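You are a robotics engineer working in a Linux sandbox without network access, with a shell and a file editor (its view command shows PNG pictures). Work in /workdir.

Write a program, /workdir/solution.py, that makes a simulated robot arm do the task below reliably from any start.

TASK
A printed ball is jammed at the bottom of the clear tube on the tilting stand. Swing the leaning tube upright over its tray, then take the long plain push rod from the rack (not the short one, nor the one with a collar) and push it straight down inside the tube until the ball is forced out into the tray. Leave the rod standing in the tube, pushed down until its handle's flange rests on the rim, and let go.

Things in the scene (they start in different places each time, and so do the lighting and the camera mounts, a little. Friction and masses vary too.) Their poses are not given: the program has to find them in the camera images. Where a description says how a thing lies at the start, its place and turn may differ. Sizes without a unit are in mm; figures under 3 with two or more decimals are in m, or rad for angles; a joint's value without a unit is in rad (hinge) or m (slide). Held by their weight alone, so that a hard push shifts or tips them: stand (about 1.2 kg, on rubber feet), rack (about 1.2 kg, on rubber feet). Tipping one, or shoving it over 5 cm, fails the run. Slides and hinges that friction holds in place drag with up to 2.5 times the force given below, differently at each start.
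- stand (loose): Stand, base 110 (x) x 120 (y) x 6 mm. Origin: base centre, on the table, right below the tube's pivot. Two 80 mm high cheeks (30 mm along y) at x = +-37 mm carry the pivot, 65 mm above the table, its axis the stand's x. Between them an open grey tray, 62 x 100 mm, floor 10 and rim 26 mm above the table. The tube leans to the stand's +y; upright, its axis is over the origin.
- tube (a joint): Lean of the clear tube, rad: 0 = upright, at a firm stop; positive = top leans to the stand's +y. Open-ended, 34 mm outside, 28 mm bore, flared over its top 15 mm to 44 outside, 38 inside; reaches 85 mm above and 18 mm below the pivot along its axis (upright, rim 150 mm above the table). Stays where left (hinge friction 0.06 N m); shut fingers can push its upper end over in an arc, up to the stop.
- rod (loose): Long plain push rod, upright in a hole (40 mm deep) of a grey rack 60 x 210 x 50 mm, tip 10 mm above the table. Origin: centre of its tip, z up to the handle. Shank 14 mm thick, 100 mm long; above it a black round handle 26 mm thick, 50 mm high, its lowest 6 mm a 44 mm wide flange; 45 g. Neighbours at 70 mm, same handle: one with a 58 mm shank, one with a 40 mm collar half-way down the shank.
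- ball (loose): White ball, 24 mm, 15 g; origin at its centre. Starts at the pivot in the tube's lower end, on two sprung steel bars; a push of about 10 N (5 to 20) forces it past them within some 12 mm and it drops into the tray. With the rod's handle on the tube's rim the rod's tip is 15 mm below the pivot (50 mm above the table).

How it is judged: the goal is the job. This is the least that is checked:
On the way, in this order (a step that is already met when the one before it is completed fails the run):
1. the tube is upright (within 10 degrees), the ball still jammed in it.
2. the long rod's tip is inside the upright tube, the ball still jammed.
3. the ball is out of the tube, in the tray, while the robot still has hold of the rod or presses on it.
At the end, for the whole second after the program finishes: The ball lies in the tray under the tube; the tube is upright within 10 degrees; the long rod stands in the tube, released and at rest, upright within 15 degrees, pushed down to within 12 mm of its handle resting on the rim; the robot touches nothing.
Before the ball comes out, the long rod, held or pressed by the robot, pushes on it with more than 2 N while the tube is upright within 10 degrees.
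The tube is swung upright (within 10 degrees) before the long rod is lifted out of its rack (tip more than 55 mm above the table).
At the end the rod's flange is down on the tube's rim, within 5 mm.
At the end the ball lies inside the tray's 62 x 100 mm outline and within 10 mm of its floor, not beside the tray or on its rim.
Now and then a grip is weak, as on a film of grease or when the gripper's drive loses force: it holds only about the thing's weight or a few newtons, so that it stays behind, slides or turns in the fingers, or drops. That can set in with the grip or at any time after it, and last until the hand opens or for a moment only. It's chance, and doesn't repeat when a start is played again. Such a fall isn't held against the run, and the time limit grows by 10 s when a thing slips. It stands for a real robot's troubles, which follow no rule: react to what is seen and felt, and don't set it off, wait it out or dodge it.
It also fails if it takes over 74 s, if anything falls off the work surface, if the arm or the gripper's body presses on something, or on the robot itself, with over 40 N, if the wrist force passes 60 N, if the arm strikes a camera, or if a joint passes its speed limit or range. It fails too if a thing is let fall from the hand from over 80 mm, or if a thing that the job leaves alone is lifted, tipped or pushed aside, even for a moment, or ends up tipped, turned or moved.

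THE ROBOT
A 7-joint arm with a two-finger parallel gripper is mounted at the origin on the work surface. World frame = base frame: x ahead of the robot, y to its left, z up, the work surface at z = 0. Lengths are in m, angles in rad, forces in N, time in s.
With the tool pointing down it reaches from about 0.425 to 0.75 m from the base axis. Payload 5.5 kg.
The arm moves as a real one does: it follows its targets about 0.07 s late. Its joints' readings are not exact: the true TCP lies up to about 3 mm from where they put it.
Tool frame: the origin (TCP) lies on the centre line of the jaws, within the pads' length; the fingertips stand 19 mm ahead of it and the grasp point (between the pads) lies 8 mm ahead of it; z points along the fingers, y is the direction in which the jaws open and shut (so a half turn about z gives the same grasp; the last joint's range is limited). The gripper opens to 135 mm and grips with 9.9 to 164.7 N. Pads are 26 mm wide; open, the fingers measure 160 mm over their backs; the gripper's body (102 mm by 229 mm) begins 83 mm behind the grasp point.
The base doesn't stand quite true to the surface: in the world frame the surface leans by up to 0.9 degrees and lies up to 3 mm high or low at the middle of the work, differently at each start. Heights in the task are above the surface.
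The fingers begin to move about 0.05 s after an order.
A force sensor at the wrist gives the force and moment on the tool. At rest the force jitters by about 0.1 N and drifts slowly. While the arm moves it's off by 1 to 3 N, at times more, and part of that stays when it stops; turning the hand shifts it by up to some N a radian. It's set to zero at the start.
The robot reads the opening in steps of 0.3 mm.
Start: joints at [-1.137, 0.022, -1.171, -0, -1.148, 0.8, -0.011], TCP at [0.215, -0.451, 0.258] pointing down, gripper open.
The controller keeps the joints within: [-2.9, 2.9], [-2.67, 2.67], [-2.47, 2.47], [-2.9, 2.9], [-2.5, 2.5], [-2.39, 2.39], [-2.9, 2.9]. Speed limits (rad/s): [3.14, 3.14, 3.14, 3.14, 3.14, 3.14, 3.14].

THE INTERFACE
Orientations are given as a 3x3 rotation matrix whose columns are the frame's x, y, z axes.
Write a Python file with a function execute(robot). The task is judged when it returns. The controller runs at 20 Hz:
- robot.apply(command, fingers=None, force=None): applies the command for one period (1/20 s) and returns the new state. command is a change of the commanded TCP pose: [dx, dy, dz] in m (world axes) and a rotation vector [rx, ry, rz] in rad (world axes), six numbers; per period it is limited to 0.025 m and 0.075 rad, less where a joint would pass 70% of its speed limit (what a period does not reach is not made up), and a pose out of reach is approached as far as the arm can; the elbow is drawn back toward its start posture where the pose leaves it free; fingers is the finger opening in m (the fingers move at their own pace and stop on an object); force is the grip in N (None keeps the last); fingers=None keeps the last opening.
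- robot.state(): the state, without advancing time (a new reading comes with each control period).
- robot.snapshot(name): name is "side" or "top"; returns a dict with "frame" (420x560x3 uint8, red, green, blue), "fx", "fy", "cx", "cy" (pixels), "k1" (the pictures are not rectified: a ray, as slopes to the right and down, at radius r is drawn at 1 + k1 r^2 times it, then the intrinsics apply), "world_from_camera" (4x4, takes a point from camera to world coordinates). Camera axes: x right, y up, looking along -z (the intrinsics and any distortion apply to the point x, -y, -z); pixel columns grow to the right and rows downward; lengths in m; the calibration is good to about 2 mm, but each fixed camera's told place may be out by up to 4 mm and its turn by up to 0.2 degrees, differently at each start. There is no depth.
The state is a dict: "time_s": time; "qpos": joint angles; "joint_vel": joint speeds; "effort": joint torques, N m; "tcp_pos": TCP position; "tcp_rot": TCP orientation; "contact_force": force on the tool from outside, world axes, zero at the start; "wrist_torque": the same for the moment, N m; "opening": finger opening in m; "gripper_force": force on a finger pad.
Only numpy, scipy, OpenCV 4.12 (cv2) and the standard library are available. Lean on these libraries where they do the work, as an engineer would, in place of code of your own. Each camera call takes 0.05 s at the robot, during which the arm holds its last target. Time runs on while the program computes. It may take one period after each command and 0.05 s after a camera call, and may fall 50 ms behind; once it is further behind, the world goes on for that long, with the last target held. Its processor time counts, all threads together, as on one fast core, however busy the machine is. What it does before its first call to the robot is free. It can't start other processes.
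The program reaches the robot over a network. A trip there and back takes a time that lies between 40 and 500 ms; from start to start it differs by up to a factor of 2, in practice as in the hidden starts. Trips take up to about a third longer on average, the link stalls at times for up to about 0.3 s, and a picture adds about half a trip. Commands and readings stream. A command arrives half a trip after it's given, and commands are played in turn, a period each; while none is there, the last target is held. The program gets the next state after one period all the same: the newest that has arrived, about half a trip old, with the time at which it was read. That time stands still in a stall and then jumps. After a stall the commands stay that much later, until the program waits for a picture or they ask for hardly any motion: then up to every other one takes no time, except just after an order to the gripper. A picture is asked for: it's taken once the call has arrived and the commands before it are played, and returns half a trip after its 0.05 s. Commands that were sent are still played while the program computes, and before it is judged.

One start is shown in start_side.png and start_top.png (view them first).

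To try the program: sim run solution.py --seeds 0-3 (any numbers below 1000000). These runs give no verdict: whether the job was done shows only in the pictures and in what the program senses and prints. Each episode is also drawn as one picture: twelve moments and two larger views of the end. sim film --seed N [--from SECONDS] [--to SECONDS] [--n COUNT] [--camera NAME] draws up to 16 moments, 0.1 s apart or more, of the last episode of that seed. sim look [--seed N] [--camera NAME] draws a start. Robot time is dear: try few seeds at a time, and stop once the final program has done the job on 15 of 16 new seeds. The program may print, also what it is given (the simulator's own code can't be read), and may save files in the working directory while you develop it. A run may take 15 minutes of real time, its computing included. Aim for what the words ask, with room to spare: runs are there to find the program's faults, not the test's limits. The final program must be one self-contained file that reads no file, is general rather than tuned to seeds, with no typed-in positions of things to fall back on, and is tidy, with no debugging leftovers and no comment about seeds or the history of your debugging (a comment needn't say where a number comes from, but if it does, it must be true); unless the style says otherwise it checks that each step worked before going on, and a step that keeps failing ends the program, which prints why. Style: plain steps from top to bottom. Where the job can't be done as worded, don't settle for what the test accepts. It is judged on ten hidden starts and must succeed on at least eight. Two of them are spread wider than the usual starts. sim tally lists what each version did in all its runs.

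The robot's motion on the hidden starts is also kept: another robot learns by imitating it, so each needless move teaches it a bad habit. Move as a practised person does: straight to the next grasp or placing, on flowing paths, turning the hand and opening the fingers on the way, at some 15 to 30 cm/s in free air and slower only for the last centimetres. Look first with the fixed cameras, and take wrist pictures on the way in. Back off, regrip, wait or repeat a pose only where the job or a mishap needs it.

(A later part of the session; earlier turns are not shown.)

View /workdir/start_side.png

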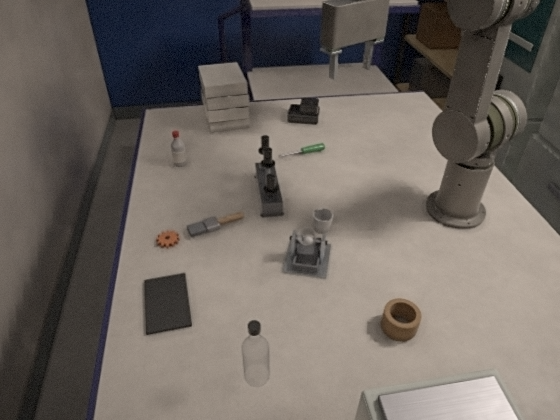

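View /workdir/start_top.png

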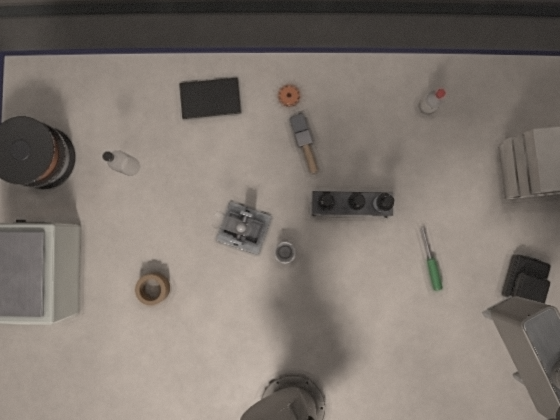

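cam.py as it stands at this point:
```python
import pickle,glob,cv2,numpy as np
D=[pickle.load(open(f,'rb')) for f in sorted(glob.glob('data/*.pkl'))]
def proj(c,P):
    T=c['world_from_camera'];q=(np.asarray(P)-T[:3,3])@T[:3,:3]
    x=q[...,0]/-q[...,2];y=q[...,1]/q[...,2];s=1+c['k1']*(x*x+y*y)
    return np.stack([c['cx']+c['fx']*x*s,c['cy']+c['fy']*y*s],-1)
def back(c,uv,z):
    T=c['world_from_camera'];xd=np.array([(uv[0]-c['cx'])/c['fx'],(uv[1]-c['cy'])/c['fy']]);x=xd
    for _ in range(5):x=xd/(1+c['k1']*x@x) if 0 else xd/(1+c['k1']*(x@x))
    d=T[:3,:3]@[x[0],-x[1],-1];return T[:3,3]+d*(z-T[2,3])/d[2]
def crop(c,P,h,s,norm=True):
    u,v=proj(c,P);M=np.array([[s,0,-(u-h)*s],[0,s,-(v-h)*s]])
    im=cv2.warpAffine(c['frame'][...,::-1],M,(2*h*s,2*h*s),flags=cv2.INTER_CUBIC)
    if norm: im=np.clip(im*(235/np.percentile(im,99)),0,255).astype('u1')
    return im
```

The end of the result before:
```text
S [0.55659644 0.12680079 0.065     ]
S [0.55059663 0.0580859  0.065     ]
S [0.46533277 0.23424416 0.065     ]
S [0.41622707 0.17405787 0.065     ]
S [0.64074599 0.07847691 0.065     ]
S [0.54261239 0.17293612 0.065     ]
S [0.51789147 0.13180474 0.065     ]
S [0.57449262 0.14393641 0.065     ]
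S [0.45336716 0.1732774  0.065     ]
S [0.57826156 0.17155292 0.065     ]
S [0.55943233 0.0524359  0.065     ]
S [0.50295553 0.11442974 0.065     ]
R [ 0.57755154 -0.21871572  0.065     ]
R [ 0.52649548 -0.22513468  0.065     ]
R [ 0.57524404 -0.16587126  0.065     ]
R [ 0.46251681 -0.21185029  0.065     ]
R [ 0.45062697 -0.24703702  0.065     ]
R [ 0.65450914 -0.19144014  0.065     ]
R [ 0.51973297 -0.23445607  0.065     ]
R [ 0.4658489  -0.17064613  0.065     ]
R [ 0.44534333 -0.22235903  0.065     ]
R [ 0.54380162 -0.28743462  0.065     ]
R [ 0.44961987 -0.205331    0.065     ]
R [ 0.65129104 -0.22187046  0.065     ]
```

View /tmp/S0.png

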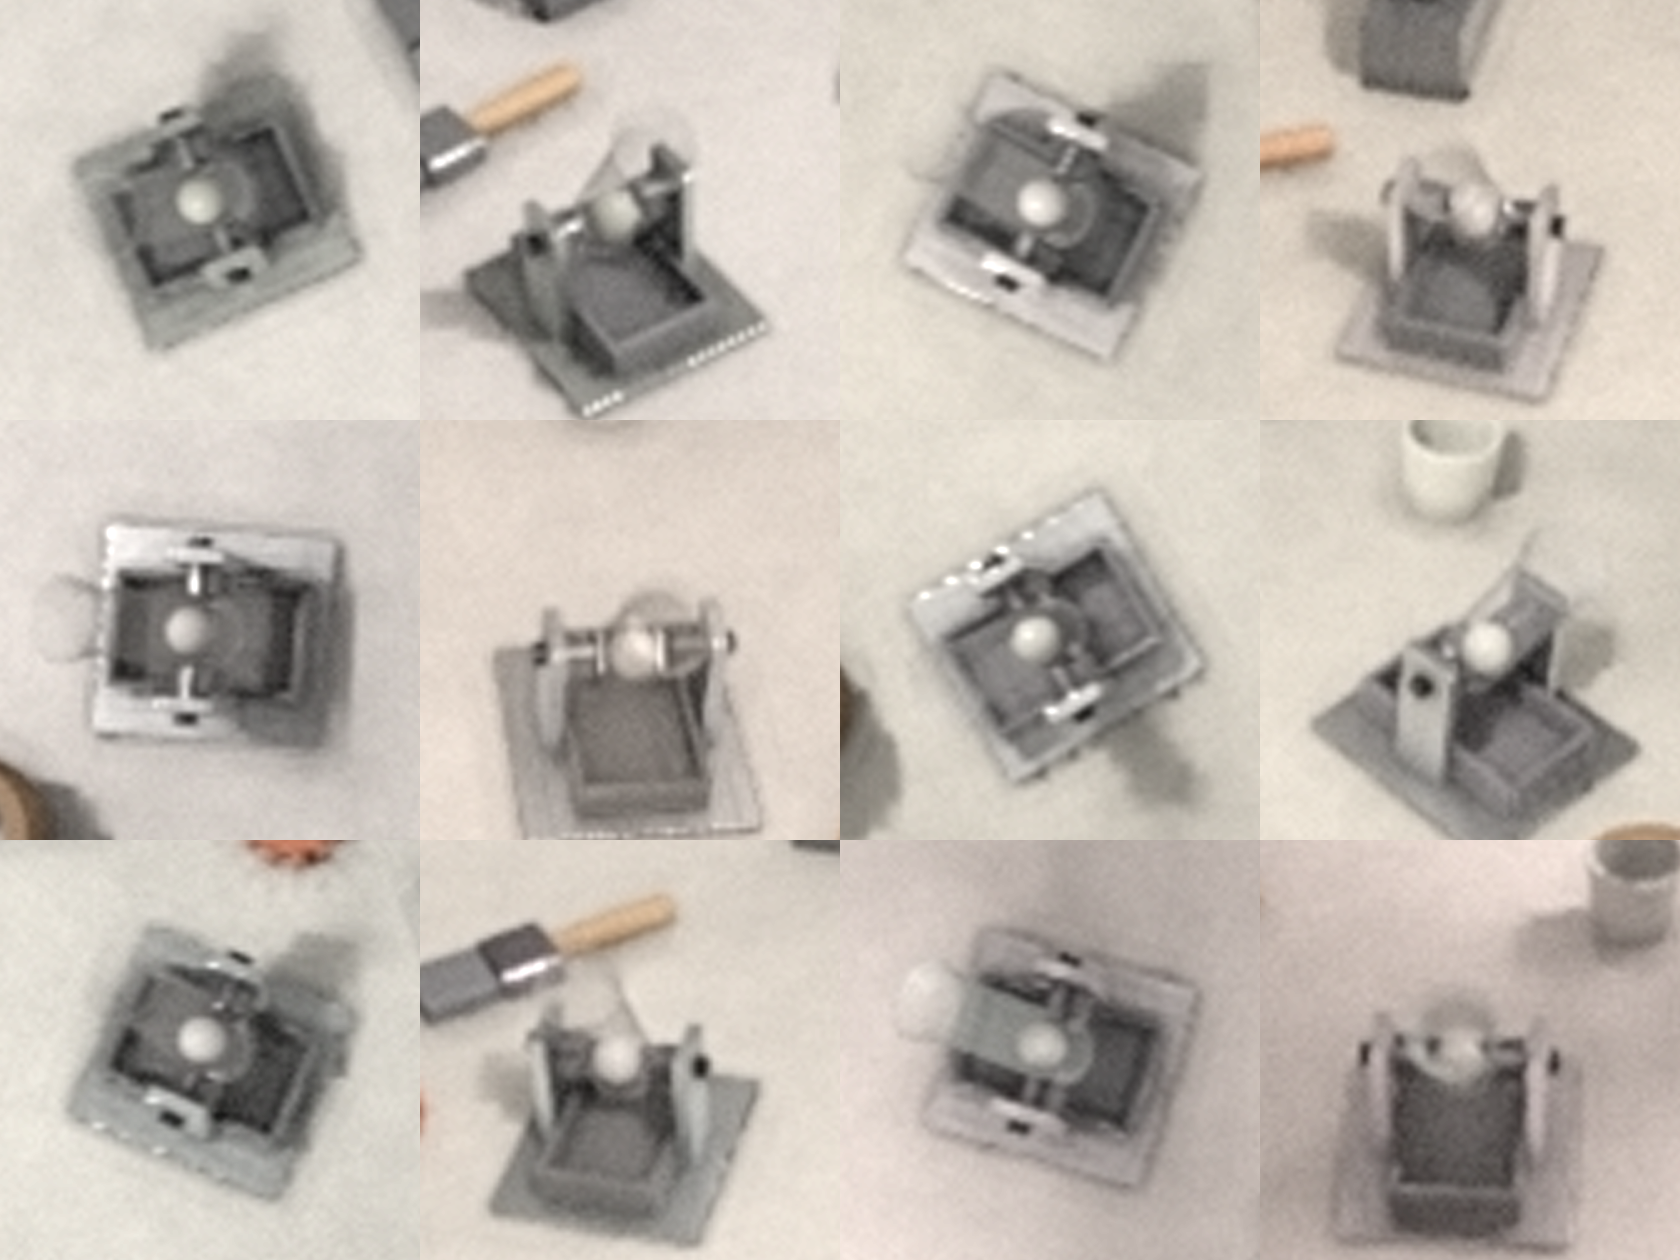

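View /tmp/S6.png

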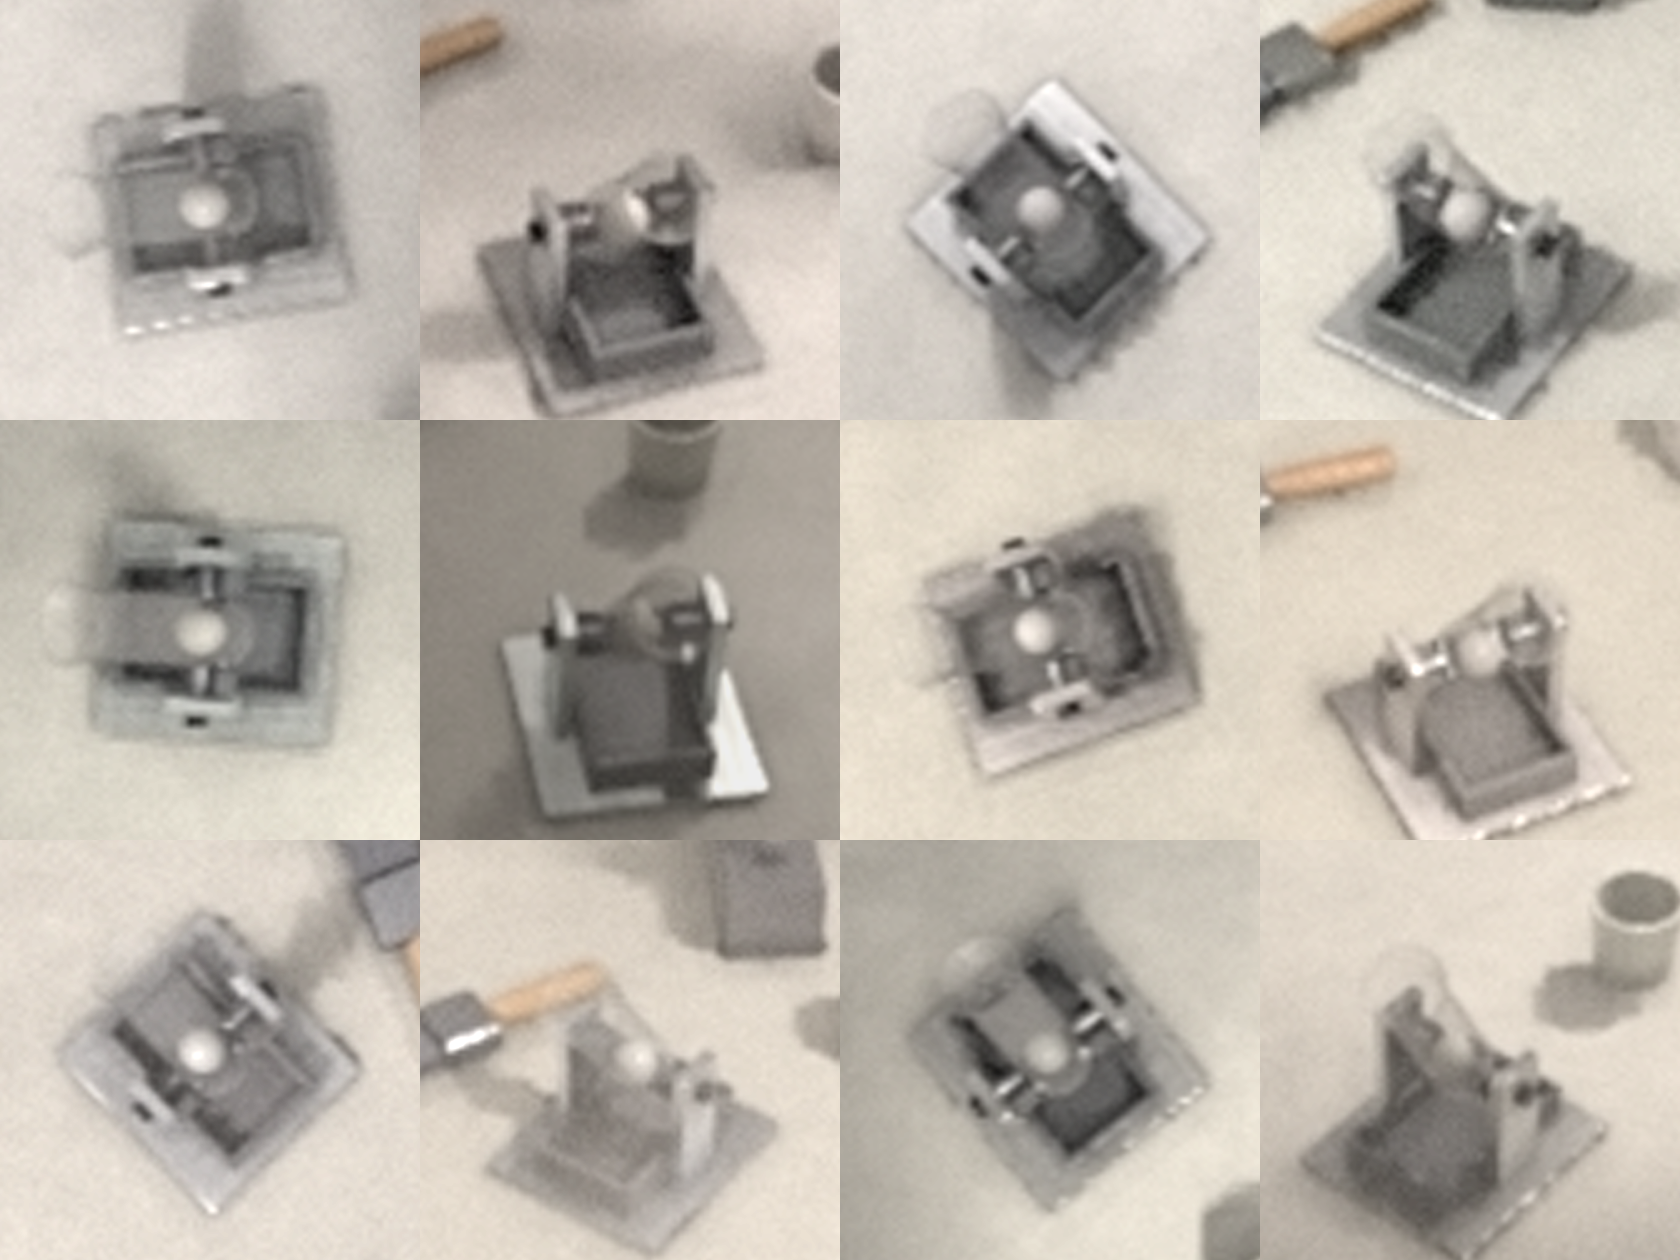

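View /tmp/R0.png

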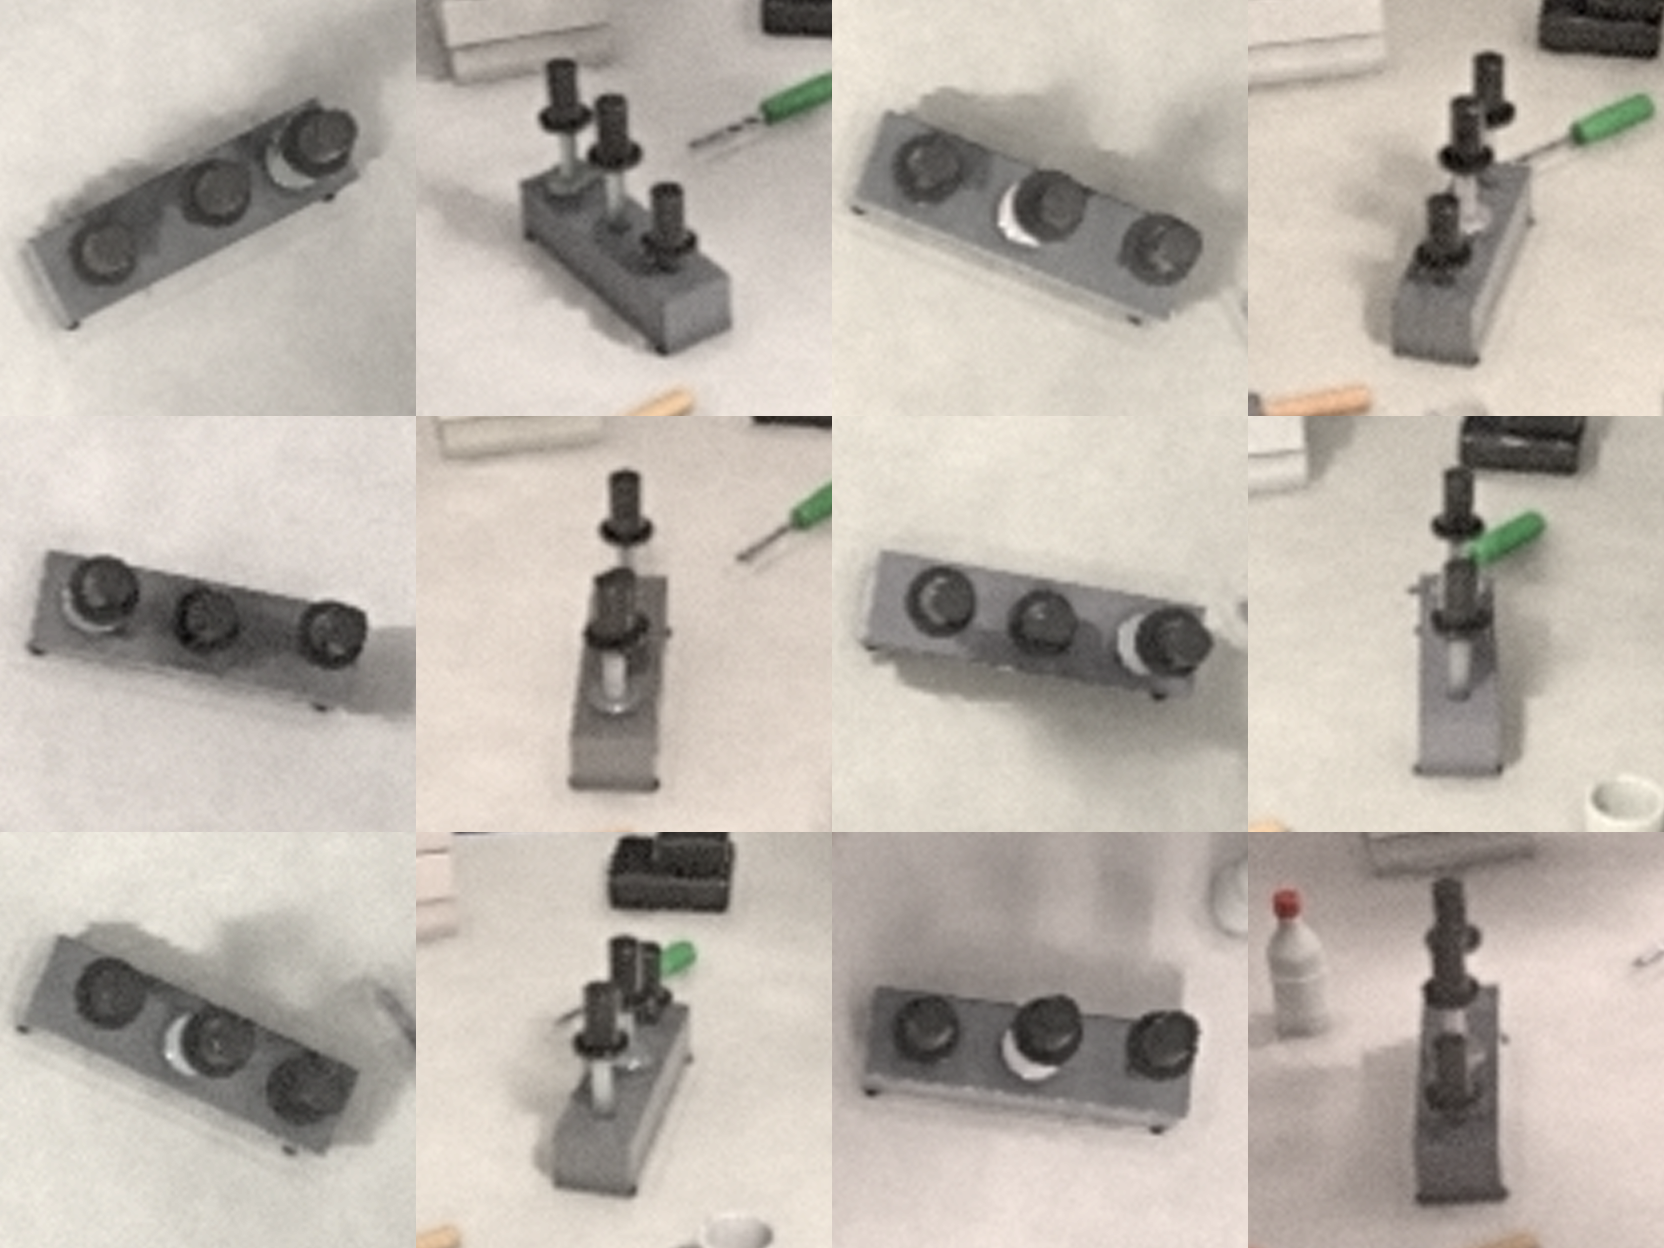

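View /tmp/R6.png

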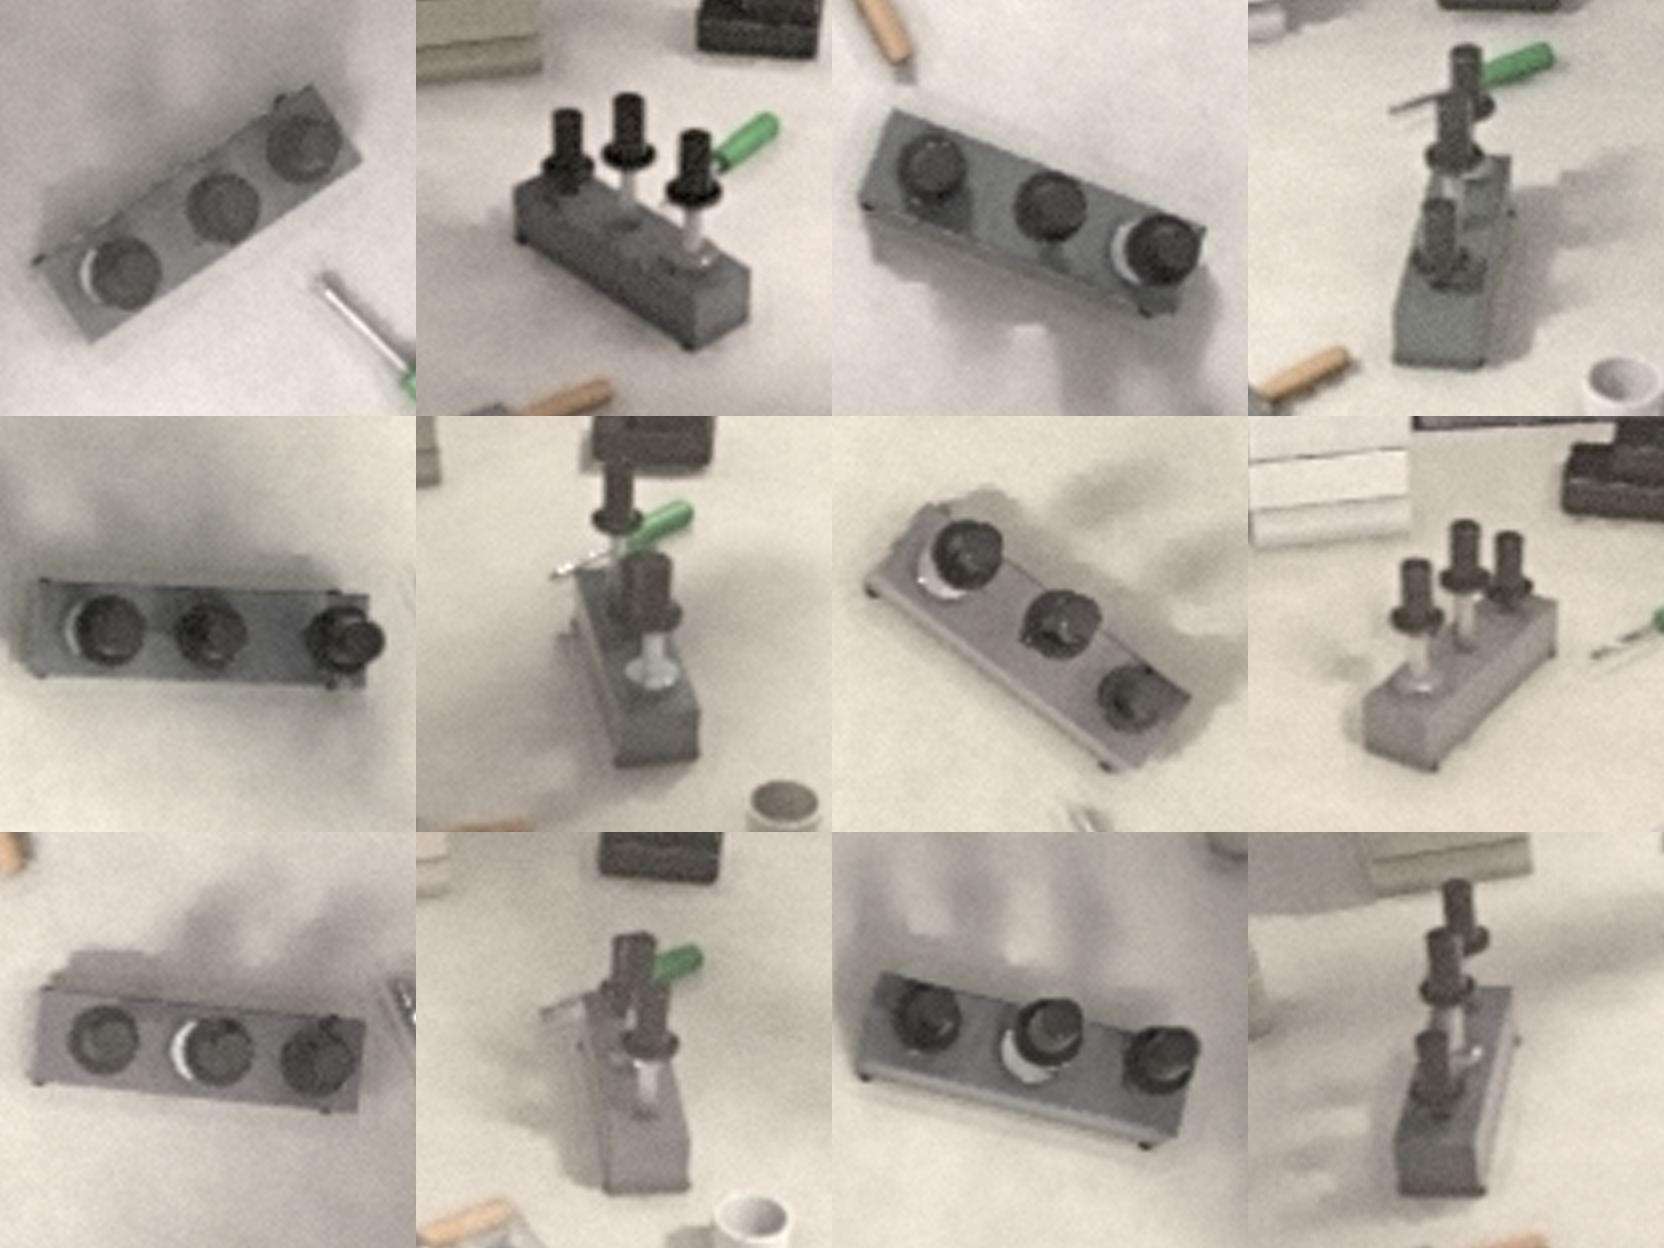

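```bash
cd /workdir; cat > vis.py <<'E'
import cv2
import numpy as np
from scipy import ndimage, optimize
from scipy.spatial.transform import Rotation
MM=1e-3
UP=np.array([0.,0,1])
def turn_z(a): return Rotation.from_rotvec([0,0,a]).as_matrix()

class View:
    def __init__(self, shot):
        self.shot=shot
        self.axes=shot["world_from_camera"][:3,:3]; self.eye=shot["world_from_camera"][:3,3]
        grey=cv2.cvtColor(shot["frame"].astype(np.float32),cv2.COLOR_RGB2GRAY)
        self.shade=np.log(cv2.GaussianBlur(grey,(0,0),0.6)+12)
        self.slope=np.dstack([cv2.Scharr(self.shade,cv2.CV_32F,1,0),cv2.Scharr(self.shade,cv2.CV_32F,0,1)])/32
    def project(self,P):
        s=self.shot;q=(P-self.eye)@self.axes
        x,y=-q[...,0]/q[...,2],q[...,1]/q[...,2];k=1+s["k1"]*(x*x+y*y)
        return np.stack([s["cx"]+s["fx"]*k*x,s["cy"]+s["fy"]*k*y],-1)
    def sample(self,img,uv):
        return cv2.remap(img,np.asarray(uv,np.float32),None,cv2.INTER_LINEAR,borderMode=cv2.BORDER_REPLICATE)

CELL=4*MM
GX,GY=np.meshgrid(np.arange(.15,.95,CELL),np.arange(-.6,.6,CELL))
def candidates(view,z,half,paint,count,turns=np.arange(0,np.pi,np.pi/24)):
    plan=view.sample(view.shade,view.project(np.dstack([GX,GY,np.full_like(GX,z)])))
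    n=int(np.hypot(*half)/CELL);u,v=np.meshgrid(*[np.arange(-n,n+1)*CELL]*2)
    maps=[]
    for a in turns:
        x,y=u*np.cos(a)+v*np.sin(a),v*np.cos(a)-u*np.sin(a)
        m=((abs(x)<half[0])&(abs(y)<half[1])).astype('f4')
        t=cv2.GaussianBlur(paint(x/MM,y/MM).astype('f4'),(0,0),.8);t=(t-t[m>0].mean())*m;t/=np.linalg.norm(t)
        mean=cv2.filter2D(plan,-1,m/m.sum());var=cv2.filter2D(plan*plan,-1,m/m.sum())-mean**2
        maps.append(cv2.filter2D(plan,-1,t)/np.sqrt(m.sum()*(np.maximum(var,0)+.003)))
    maps=np.array(maps);best=maps.max(0)
    i,j=np.nonzero(best==ndimage.maximum_filter(best,15));o=np.argsort(-best[i,j])[:count]
    return [(GX[a,b],GY[a,b],turns[maps[:,a,b].argmax()],best[a,b]) for a,b in zip(i[o],j[o])]
def paint_stand(x,y):
    t=np.where((abs(x)<55)&(abs(y)<60),-.25,0)
    t[(abs(x)<31)&(abs(y)<50)]=-.7
    t[np.hypot(x,y)<12]=0.1
    return t
def paint_rack(x,y):
    t=np.where((abs(x)<30)&(abs(y)<105),-.6,0)
    for k in(-70,0,70): t[np.hypot(x,y-k)<22]=-1.1
    return t
E
cat > t1.py <<'E'
from cam import *;from vis import *;import time
np.set_printoptions(precision=3,suppress=True,linewidth=200)
for k,d in enumerate(D):
    t=time.time();v=View(d['top'])
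    a=candidates(v,.04,(.07,.075),paint_stand,3);b=candidates(v,.07,(.045,.12),paint_rack,3)
    print(k,np.array(a[0]),np.array(a)[1:,3],np.array(b[0]),np.array(b)[1:,3],round(time.time()-t,2))
E
python3 t1.py
```

```text
0 [0.322 0.38  0.785 0.846] [0.834 0.732] [ 0.586 -0.22   0.393  0.862] [0.751 0.75 ] 0.85
1 [0.378 0.368 0.393 0.853] [0.787 0.766] [ 0.526 -0.228  2.749  0.817] [0.753 0.753] 0.79
2 [0.354 0.344 2.749 0.857] [0.782 0.745] [ 0.574 -0.164  3.011  0.856] [0.717 0.712] 0.8
3 [0.358 0.308 2.487 0.81 ] [0.765 0.753] [ 0.458 -0.216  3.011  0.785] [0.77 0.76] 0.83
4 [0.358 0.332 0.262 0.862] [0.83  0.749] [ 0.45  -0.244  2.749  0.848] [0.793 0.791] 0.87
5 [0.354 0.336 1.571 0.813] [0.793 0.786] [ 0.654 -0.184  3.011  0.774] [0.736 0.729] 0.8
6 [0.35  0.316 1.178 0.833] [0.797 0.762] [ 0.522 -0.232  0.654  0.819] [0.809 0.804] 0.87
7 [0.338 0.316 1.963 0.796] [0.781 0.769] [ 0.458 -0.172  2.88   0.793] [0.774 0.764] 0.89
8 [0.454 0.176 3.011 0.79 ] [0.778 0.765] [ 0.442 -0.224  0.     0.853] [0.816 0.803] 0.79
9 [0.374 0.344 0.393 0.855] [0.77  0.759] [ 0.542 -0.292  2.356  0.814] [0.771 0.769] 0.85
10 [0.358 0.336 0.654 0.864] [0.801 0.778] [ 0.446 -0.208  3.011  0.81 ] [0.779 0.772] 0.77
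11 [0.502 0.116 2.225 0.819] [0.741 0.735] [ 0.65  -0.216  2.88   0.801] [0.708 0.704] 0.77
12 [0.346 0.404 0.    0.714] [0.702 0.699] [ 0.454 -0.108  2.88   0.792] [0.695 0.686] 0.92
13 [0.33  0.328 0.    0.855] [0.779 0.748] [ 0.562 -0.276  0.262  0.849] [0.736 0.735] 0.85
14 [ 0.342 -0.6    1.571  0.802] [0.755 0.754] [ 0.946 -0.076  0.     0.761] [0.759 0.758] 0.82
15 [0.358 0.36  0.654 0.819] [0.776 0.739] [ 0.434 -0.192  3.011  0.77 ] [0.708 0.701] 0.75
16 [0.642 0.08  0.131 0.752] [0.737 0.721] [ 0.554 -0.084  0.654  0.803] [0.724 0.724] 0.84
17 [0.342 0.332 0.393 0.882] [0.785 0.734] [ 0.47  -0.208  0.262  0.878] [0.798 0.798] 0.89
18 [0.386 0.328 1.309 0.813] [0.776 0.736] [ 0.602 -0.284  0.262  0.835] [0.777 0.776] 0.88
19 [0.458 0.136 2.88  0.826] [0.791 0.672] [ 0.498 -0.124  0.     0.896] [0.722 0.722] 0.85
20 [0.45  0.136 3.011 0.808] [0.793 0.749] [ 0.558 -0.168  0.131  0.84 ] [0.756 0.755] 0.87
21 [0.342 0.396 2.225 0.818] [0.787 0.754] [ 0.526 -0.264  2.88   0.75 ] [0.728 0.728] 0.8
22 [0.334 0.332 2.487 0.806] [0.8   0.778] [ 0.546 -0.156  3.011  0.773] [0.744 0.731] 0.8
23 [ 0.342 -0.6    1.571  0.789] [0.768 0.744] [ 0.946 -0.392  0.     0.744] [0.73  0.718] 0.77
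```

```bash
cd /workdir; python3 - <<'E'
s=open('vis.py').read()
a=s.index('CELL=');b=s.index('def paint_stand')
s=s[:a]+'''CELL=4*MM
GX,GY=np.meshgrid(np.arange(.2,.9,CELL),np.arange(-.55,.55,CELL))
def candidates(view,z,reach,paint,count,turns=np.arange(0,np.pi,np.pi/30)):
    plan=view.sample(view.shade,view.project(np.dstack([GX,GY,np.full_like(GX,z)])))
    gy,gx=np.gradient(plan);size=np.sqrt(gx**2+gy**2+.04**2)
    bend=-(np.gradient(gx/size,axis=1)+np.gradient(gy/size,axis=0))
    n=int(reach/CELL);u,v=np.meshgrid(*[np.arange(-n,n+1)*CELL/MM]*2)
    maps=[]
    for a in turns:
        t=paint(u*np.cos(a)+v*np.sin(a),v*np.cos(a)-u*np.sin(a)).astype('f4')
        maps.append(cv2.filter2D(bend,-1,t)/np.hypot(*np.gradient(t)).sum())
    maps=np.array(maps);best=maps.max(0)
    i,j=np.nonzero(best==ndimage.maximum_filter(best,15));o=np.argsort(-best[i,j])[:count]
    return [(GX[a,b],GY[a,b],turns[maps[:,a,b].argmax()],best[a,b]) for a,b in zip(i[o],j[o])]
def paint_stand(x,y):
    t=np.where((abs(x)<55)&(abs(y)<60),-.5,0)
    t[(abs(x)<31)&(abs(y)<50)]=-1
    t[np.hypot(x,y)<12]=1
    return t
def paint_rack(x,y):
    t=np.where((abs(x)<30)&(abs(y)<105),-1.,0)
    for k in(-70,0,70): t[np.hypot(x,y-k)<22]=-2
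    return t
'''
open('vis.py','w').write(s)
E
sed -i 's/.04,(.07,.075)/.03,.085/;s/.07,(.045,.12)/.06,.115/' t1.py; OMP_NUM_THREADS=1 OPENBLAS_NUM_THREADS=1 python3 t1.py
```

View /tmp/top12.png

```text
0 [0.564 0.134 0.419 0.662] [0.565 0.44 ] [ 0.588 -0.226  0.419  0.662] [0.557 0.521] 0.33
1 [0.56  0.062 2.723 0.622] [0.55  0.421] [0.372 0.534 1.571 1.007] [0.727 0.635] 0.33
2 [0.356 0.346 0.    0.564] [0.495 0.474] [0.368 0.538 1.571 0.964] [0.675 0.599] 0.32
3 [0.416 0.186 0.628 0.587] [0.528 0.51 ] [0.368 0.546 1.571 1.015] [0.55  0.524] 0.3
4 [0.656 0.086 3.037 0.624] [0.574 0.467] [0.36  0.534 1.571 0.973] [0.638 0.605] 0.34
5 [0.548 0.182 2.932 0.615] [0.55  0.463] [0.356 0.538 1.571 0.827] [0.632 0.612] 0.32
6 [0.52  0.138 0.    0.646] [0.528 0.448] [0.36  0.538 1.571 0.839] [0.647 0.513] 0.33
7 [0.584 0.154 2.304 0.515] [0.504 0.464] [0.36  0.538 1.571 0.932] [0.552 0.498] 0.33
8 [0.452 0.182 0.    0.673] [0.51  0.475] [0.36  0.546 1.466 0.933] [0.823 0.732] 0.27
9 [0.584 0.182 0.314 0.567] [0.552 0.433] [0.368 0.546 1.571 1.028] [0.68  0.594] 0.28
10 [0.56  0.058 2.199 0.668] [0.548 0.455] [0.376 0.546 1.571 1.233] [0.703 0.649] 0.34
11 [0.504 0.118 2.304 0.795] [0.479 0.429] [0.348 0.546 1.571 0.84 ] [0.628 0.579] 0.32
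12 [0.572 0.29  2.513 0.467] [0.457 0.451] [0.368 0.546 1.466 0.958] [0.681 0.647] 0.34
13 [0.328 0.33  0.105 0.531] [0.511 0.412] [0.36  0.53  1.571 0.989] [0.657 0.622] 0.31
14 [ 0.544 -0.322  2.827  0.535] [0.523 0.486] [0.356 0.538 1.571 0.898] [0.763 0.744] 0.37
15 [0.528 0.254 2.409 0.499] [0.482 0.47 ] [ 0.596 -0.55   1.571  0.752] [0.585 0.555] 0.3
16 [0.644 0.078 0.    0.605] [0.5   0.493] [0.348 0.546 1.571 0.846] [0.644 0.517] 0.3
17 [0.34  0.334 0.    0.566] [0.53  0.392] [ 0.468 -0.214  0.209  0.71 ] [0.504 0.437] 0.31
18 [0.524 0.29  2.932 0.586] [0.524 0.475] [0.356 0.538 1.571 0.828] [0.788 0.638] 0.31
19 [0.46  0.142 2.827 0.602] [0.578 0.457] [0.36  0.534 1.571 0.808] [0.737 0.692] 0.35
20 [0.448 0.138 2.932 0.726] [0.549 0.405] [0.372 0.542 1.571 0.868] [0.725 0.652] 0.33
21 [0.344 0.394 1.571 0.484] [0.475 0.462] [ 0.604 -0.55   1.571  0.559] [0.546 0.416] 0.29
22 [0.528 0.05  0.209 0.624] [0.508 0.463] [0.348 0.546 1.571 1.215] [0.968 0.551] 0.29
23 [0.508 0.186 0.    0.539] [0.516 0.512] [0.36  0.542 1.571 0.976] [0.651 0.548] 0.3
```

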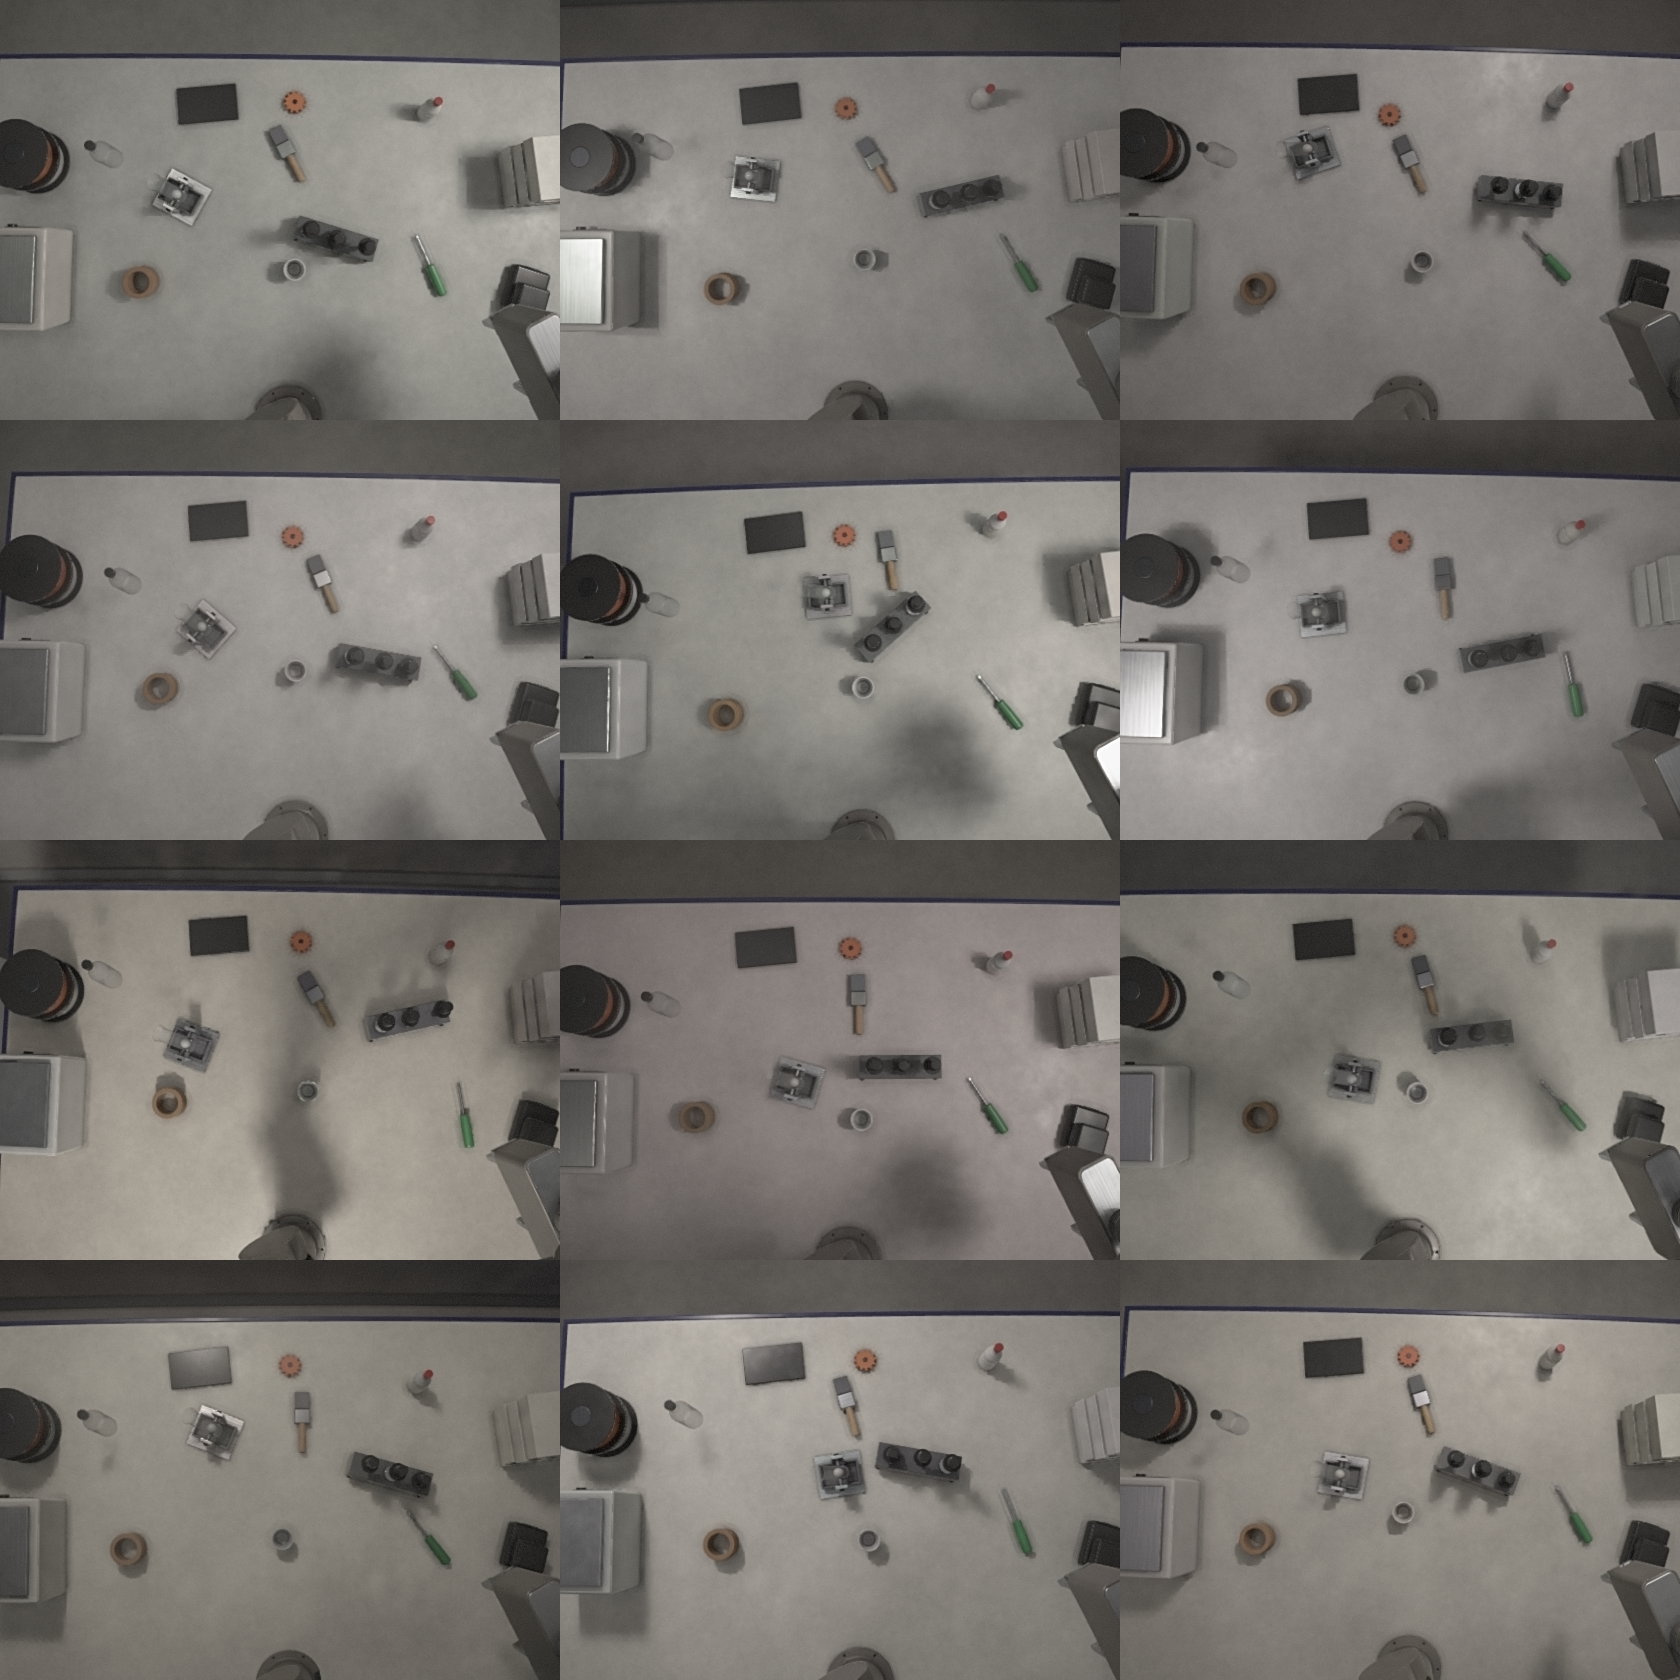

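```bash
cd /workdir; cat > vis.py <<'E'
import itertools
import cv2
import numpy as np
from scipy import ndimage, optimize
from scipy.spatial.transform import Rotation
MM=1e-3
UP=np.array([0.,0,1])
def turn_z(a): return Rotation.from_rotvec([0,0,a]).as_matrix()
def unit(v): return v/np.linalg.norm(v,axis=-1,keepdims=True)

class View:
    def __init__(self, shot):
        self.shot=shot
        self.axes=shot["world_from_camera"][:3,:3]; self.eye=shot["world_from_camera"][:3,3]
        grey=cv2.cvtColor(shot["frame"].astype(np.float32),cv2.COLOR_RGB2GRAY)
        self.shade=np.log(cv2.GaussianBlur(grey,(0,0),0.6)+12)
        slope=np.dstack([cv2.Scharr(self.shade,cv2.CV_32F,1,0),cv2.Scharr(self.shade,cv2.CV_32F,0,1)])/32
        self.slope=slope/np.sqrt(np.sqrt((slope**2).sum(2,keepdims=True))+.03)
    def project(self,P):
        s=self.shot;q=(P-self.eye)@self.axes
        x,y=-q[...,0]/q[...,2],q[...,1]/q[...,2];k=1+s["k1"]*(x*x+y*y)
        return np.stack([s["cx"]+s["fx"]*k*x,s["cy"]+s["fy"]*k*y],-1)
    def sample(self,img,uv):
        return cv2.remap(img,np.asarray(uv,np.float32),None,cv2.INTER_LINEAR,borderMode=cv2.BORDER_REPLICATE)

def line(a,b):
    return np.linspace(a,b,max(2,int(np.linalg.norm(np.subtract(b,a))/4))+1)
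def circle(centre,axis,radius,pieces=4):
    u=unit(np.cross(axis,[.31,.57,.76]));v=np.cross(axis,u)
    n=max(2,int(1.6*radius/pieces))
    a=[np.linspace(k,k+1,n+1)[:,None]*2*np.pi/pieces for k in range(pieces)]
    return [centre+radius*(u*np.cos(t)+v*np.sin(t)) for t in a]
class Box:
    def __init__(s,x,y,z): s.lo,s.hi=np.sort([x,y,z]).T.astype(float)
    def holds(s,p): return ((p>s.lo+.3)&(p<s.hi-.3)).all(-1)
    def outline(s,eye):
        c=np.array(list(itertools.product(*zip(s.lo,s.hi))))
        return [line(a,b) for a,b in itertools.combinations(c,2) if (a!=b).sum()==1]
class Cylinder:
    def __init__(s,a,b,width):
        s.a,s.b,s.r=np.array(a,float),np.array(b,float),width/2;s.axis=unit(s.b-s.a);s.len=np.linalg.norm(s.b-s.a)
    def holds(s,p):
        d=p-s.a;h=d@s.axis
        return (h>.3)&(h<s.len-.3)&((d*d).sum(-1)-h*h<(s.r-.5)**2)
    def outline(s,eye):
        w=s.r*unit(np.cross(s.axis,eye-s.a))
        return [line(s.a+w,s.b+w),line(s.a-w,s.b-w)]+circle(s.a,s.axis,s.r)+circle(s.b,s.axis,s.r)
class Ball:
    def __init__(s,c,width): s.c,s.r=np.array(c,float),width/2
    def holds(s,p): return ((p-s.c)**2).sum(-1)<(s.r-.5)**2
    def outline(s,eye): return circle(s.c,unit(eye-s.c),s.r,1)

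class Outline:
    def __init__(s,view,solids,pose,curves=None):
        s.view=view
        eye=(view.eye-pose[:3])@turn_z(pose[3])/MM
        curves=curves or [c for o in solids for c in o.outline(eye)]
        mid=np.vstack([(c[1:]+c[:-1])/2 for c in curves]);step=np.vstack([np.diff(c,axis=0) for c in curves])
        edge=np.concatenate([np.full(len(c)-1,k) for k,c in enumerate(curves)])
        sight=mid[:,None]+unit(eye-mid)[:,None]*(np.linspace(1.3,12,22)**2)[:,None]
        seen=~np.any([o.holds(sight).any(1) for o in solids],0)
        s.mid,s.step=mid[seen]*MM,step[seen]*MM
        s.edges=(edge[seen][:,None]==np.unique(edge[seen])).astype('f4')
    def pixels(s,pose):
        R=turn_z(pose[3]);p=s.mid@R.T+pose[:3];uv=s.view.project(p)
        d=s.view.project(p+s.step@R.T)-uv
        return uv,d[:,::-1]*[1,-1]
    def scores(s,pose,shifts):
        uv,n=s.pixels(pose)
        g=s.view.sample(s.view.slope,uv[None]+shifts[:,None])
        return abs((g[...,0]*n[:,0]+g[...,1]*n[:,1])@s.edges).sum(1)

STAND=[Box((-55,55),(-60,60),(0,6)),Box((-31,31),(-50,50),(6,26)),Ball((0,0,65),24),
  Box((34,40),(-15,15),(6,80)),Box((-34,-40),(-15,15),(6,80)),
  Cylinder((40,0,65),(44,0,65),12),Cylinder((-40,0,65),(-44,0,65),12)]
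def rod(y,shank,collar=False):
    t=10+shank
    return [Cylinder((0,y,50),(0,y,t),14),Cylinder((0,y,t),(0,y,t+6),44),Cylinder((0,y,t+6),(0,y,t+50),26)]+collar*[Cylinder((0,y,57),(0,y,63),40)]
def rack(order):
    return [Box((-30,30),(-105,105),(0,50))]+rod(order[0],100)+rod(order[1],58)+rod(order[2],100,True)
def grid(r,step):
    a=np.arange(-r,r+step/2,step);return np.stack(np.meshgrid(a,a),-1).reshape(-1,2)

CELL=4*MM
GX,GY=np.meshgrid(np.arange(.25,.85,CELL),np.arange(-.5,.5,CELL))
def plan(view,z): return view.sample(view.shade,view.project(np.dstack([GX,GY,np.full_like(GX,z)])))
def peaks(score,count):
    i,j=np.nonzero(score==ndimage.maximum_filter(score,9));o=np.argsort(-score[i,j])[:count]
    return list(zip(i[o],j[o]))
def ball_spots(view):
    p=plan(view,.065);u,v=np.meshgrid(*[np.arange(-7,8)*4.]*2);r=np.hypot(u,v)
    core=cv2.blur(p,(3,3));sec=np.floor((np.arctan2(v,u)+np.pi)/(2*np.pi)*6)%6
    ring=[((r>15)&(r<28)&(sec==k)).astype('f4') for k in range(6)]
    sc=core-np.max([cv2.filter2D(p,-1,k/k.sum()) for k in ring],0)
    return [(GX[k],GY[k],sc[k]) for k in peaks(sc,5)]
def rack_spots(view):
    p=plan(view,.075);u,v=np.meshgrid(*[np.arange(-32,33)*4.]*2);maps=[]
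    turns=np.arange(0,np.pi,np.pi/24)
    for a in turns:
        x,y=u*np.cos(a)+v*np.sin(a),v*np.cos(a)-u*np.sin(a);m=[]
        for k in(-70,0,70):
            core=np.hypot(x,y-k)<18;left=(abs(x-46)<8)&(abs(y-k)<30);right=(abs(x+46)<8)&(abs(y-k)<30)
            for f in(left,right): m.append(cv2.filter2D(p,-1,f/f.sum()-core/core.sum()))
        maps.append(np.min(m,0))
    maps=np.array(maps);best=maps.max(0)
    return [(GX[k],GY[k],turns[maps[:,k[0],k[1]].argmax()],best[k]) for k in peaks(best,3)]
E
cat > t1.py <<'E'
from cam import *;from vis import *;import time
np.set_printoptions(precision=3,suppress=True,linewidth=200)
for k,d in enumerate(D):
    t=time.time();v=View(d['top'])
    a=ball_spots(v);b=rack_spots(v)
    print(k,np.array(a[0]),np.array(a)[1:3,2],np.array(b[0]),np.array(b)[1:,3],round(time.time()-t,2))
E
export OMP_NUM_THREADS=1 OPENBLAS_NUM_THREADS=1; python3 t1.py
```

```text
0 [0.558 0.136 0.482] [0.256 0.219] [ 0.586 -0.22   0.393  0.74 ] [0.35  0.293] 0.47
1 [0.554 0.064 0.505] [0.259 0.246] [ 0.53  -0.228  2.749  0.565] [0.411 0.236] 0.45
2 [0.466 0.248 0.475] [0.303 0.127] [ 0.57  -0.172  3.011  0.834] [0.429 0.428] 0.46
3 [0.414 0.184 0.442] [0.215 0.142] [ 0.45  -0.22   3.011  0.616] [0.33  0.326] 0.49
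4 [0.646 0.088 0.529] [0.324 0.201] [ 0.45  -0.248  2.749  0.676] [0.495 0.492] 0.46
5 [0.542 0.18  0.334] [0.252 0.225] [ 0.654 -0.188  3.011  0.69 ] [0.301 0.257] 0.46
6 [0.518 0.136 0.32 ] [0.207 0.086] [ 0.526 -0.236  0.524  0.447] [0.197 0.189] 0.46
7 [0.578 0.152 0.524] [0.117 0.099] [ 0.458 -0.172  2.88   0.538] [0.351 0.291] 0.45
8 [0.45  0.176 0.375] [0.089 0.061] [ 0.446 -0.224  0.     0.716] [0.36  0.287] 0.47
9 [0.578 0.18  0.49 ] [0.268 0.102] [ 0.538 -0.288  2.487  0.595] [0.465 0.312] 0.5
10 [0.558 0.056 0.39 ] [0.243 0.141] [ 0.454 -0.212  3.011  0.504] [0.269 0.265] 0.53
11 [0.502 0.116 0.268] [0.162 0.145] [ 0.646 -0.224  2.88   0.648] [0.294 0.259] 0.51
12 [0.57  0.284 0.486] [0.274 0.25 ] [ 0.454 -0.1    2.88   0.684] [0.288 0.241] 0.54
13 [0.618 0.264 0.407] [0.279 0.238] [ 0.562 -0.288  0.131  0.672] [0.283 0.282] 0.49
14 [0.662 0.26  0.487] [0.291 0.268] [ 0.554 -0.28   0.     0.522] [0.376 0.294] 0.52
15 [0.526 0.244 0.415] [0.179 0.125] [ 0.43  -0.192  3.011  0.498] [0.323 0.247] 0.53
16 [0.638 0.076 0.382] [0.239 0.136] [ 0.554 -0.084  0.654  0.667] [0.279 0.256] 0.47
17 [0.558 0.264 0.43 ] [0.307 0.129] [ 0.474 -0.212  0.262  0.698] [0.227 0.214] 0.43
18 [0.518 0.284 0.509] [0.22  0.178] [ 0.606 -0.28   0.262  0.679] [0.289 0.252] 0.48
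19 [0.458 0.136 0.399] [0.188 0.055] [ 0.498 -0.128  0.     0.835] [0.322 0.281] 0.53
20 [0.442 0.136 0.383] [0.155 0.089] [ 0.562 -0.176  0.     0.466] [0.275 0.26 ] 0.53
21 [0.658 0.188 0.302] [0.278 0.228] [ 0.518 -0.272  2.88   0.556] [0.346 0.293] 0.46
22 [0.526 0.048 0.503] [0.181 0.173] [ 0.534 -0.16   3.011  0.575] [0.376 0.284] 0.47
23 [0.506 0.18  0.446] [0.286 0.236] [ 0.502 -0.168  2.749  0.439] [0.341 0.291] 0.54
```

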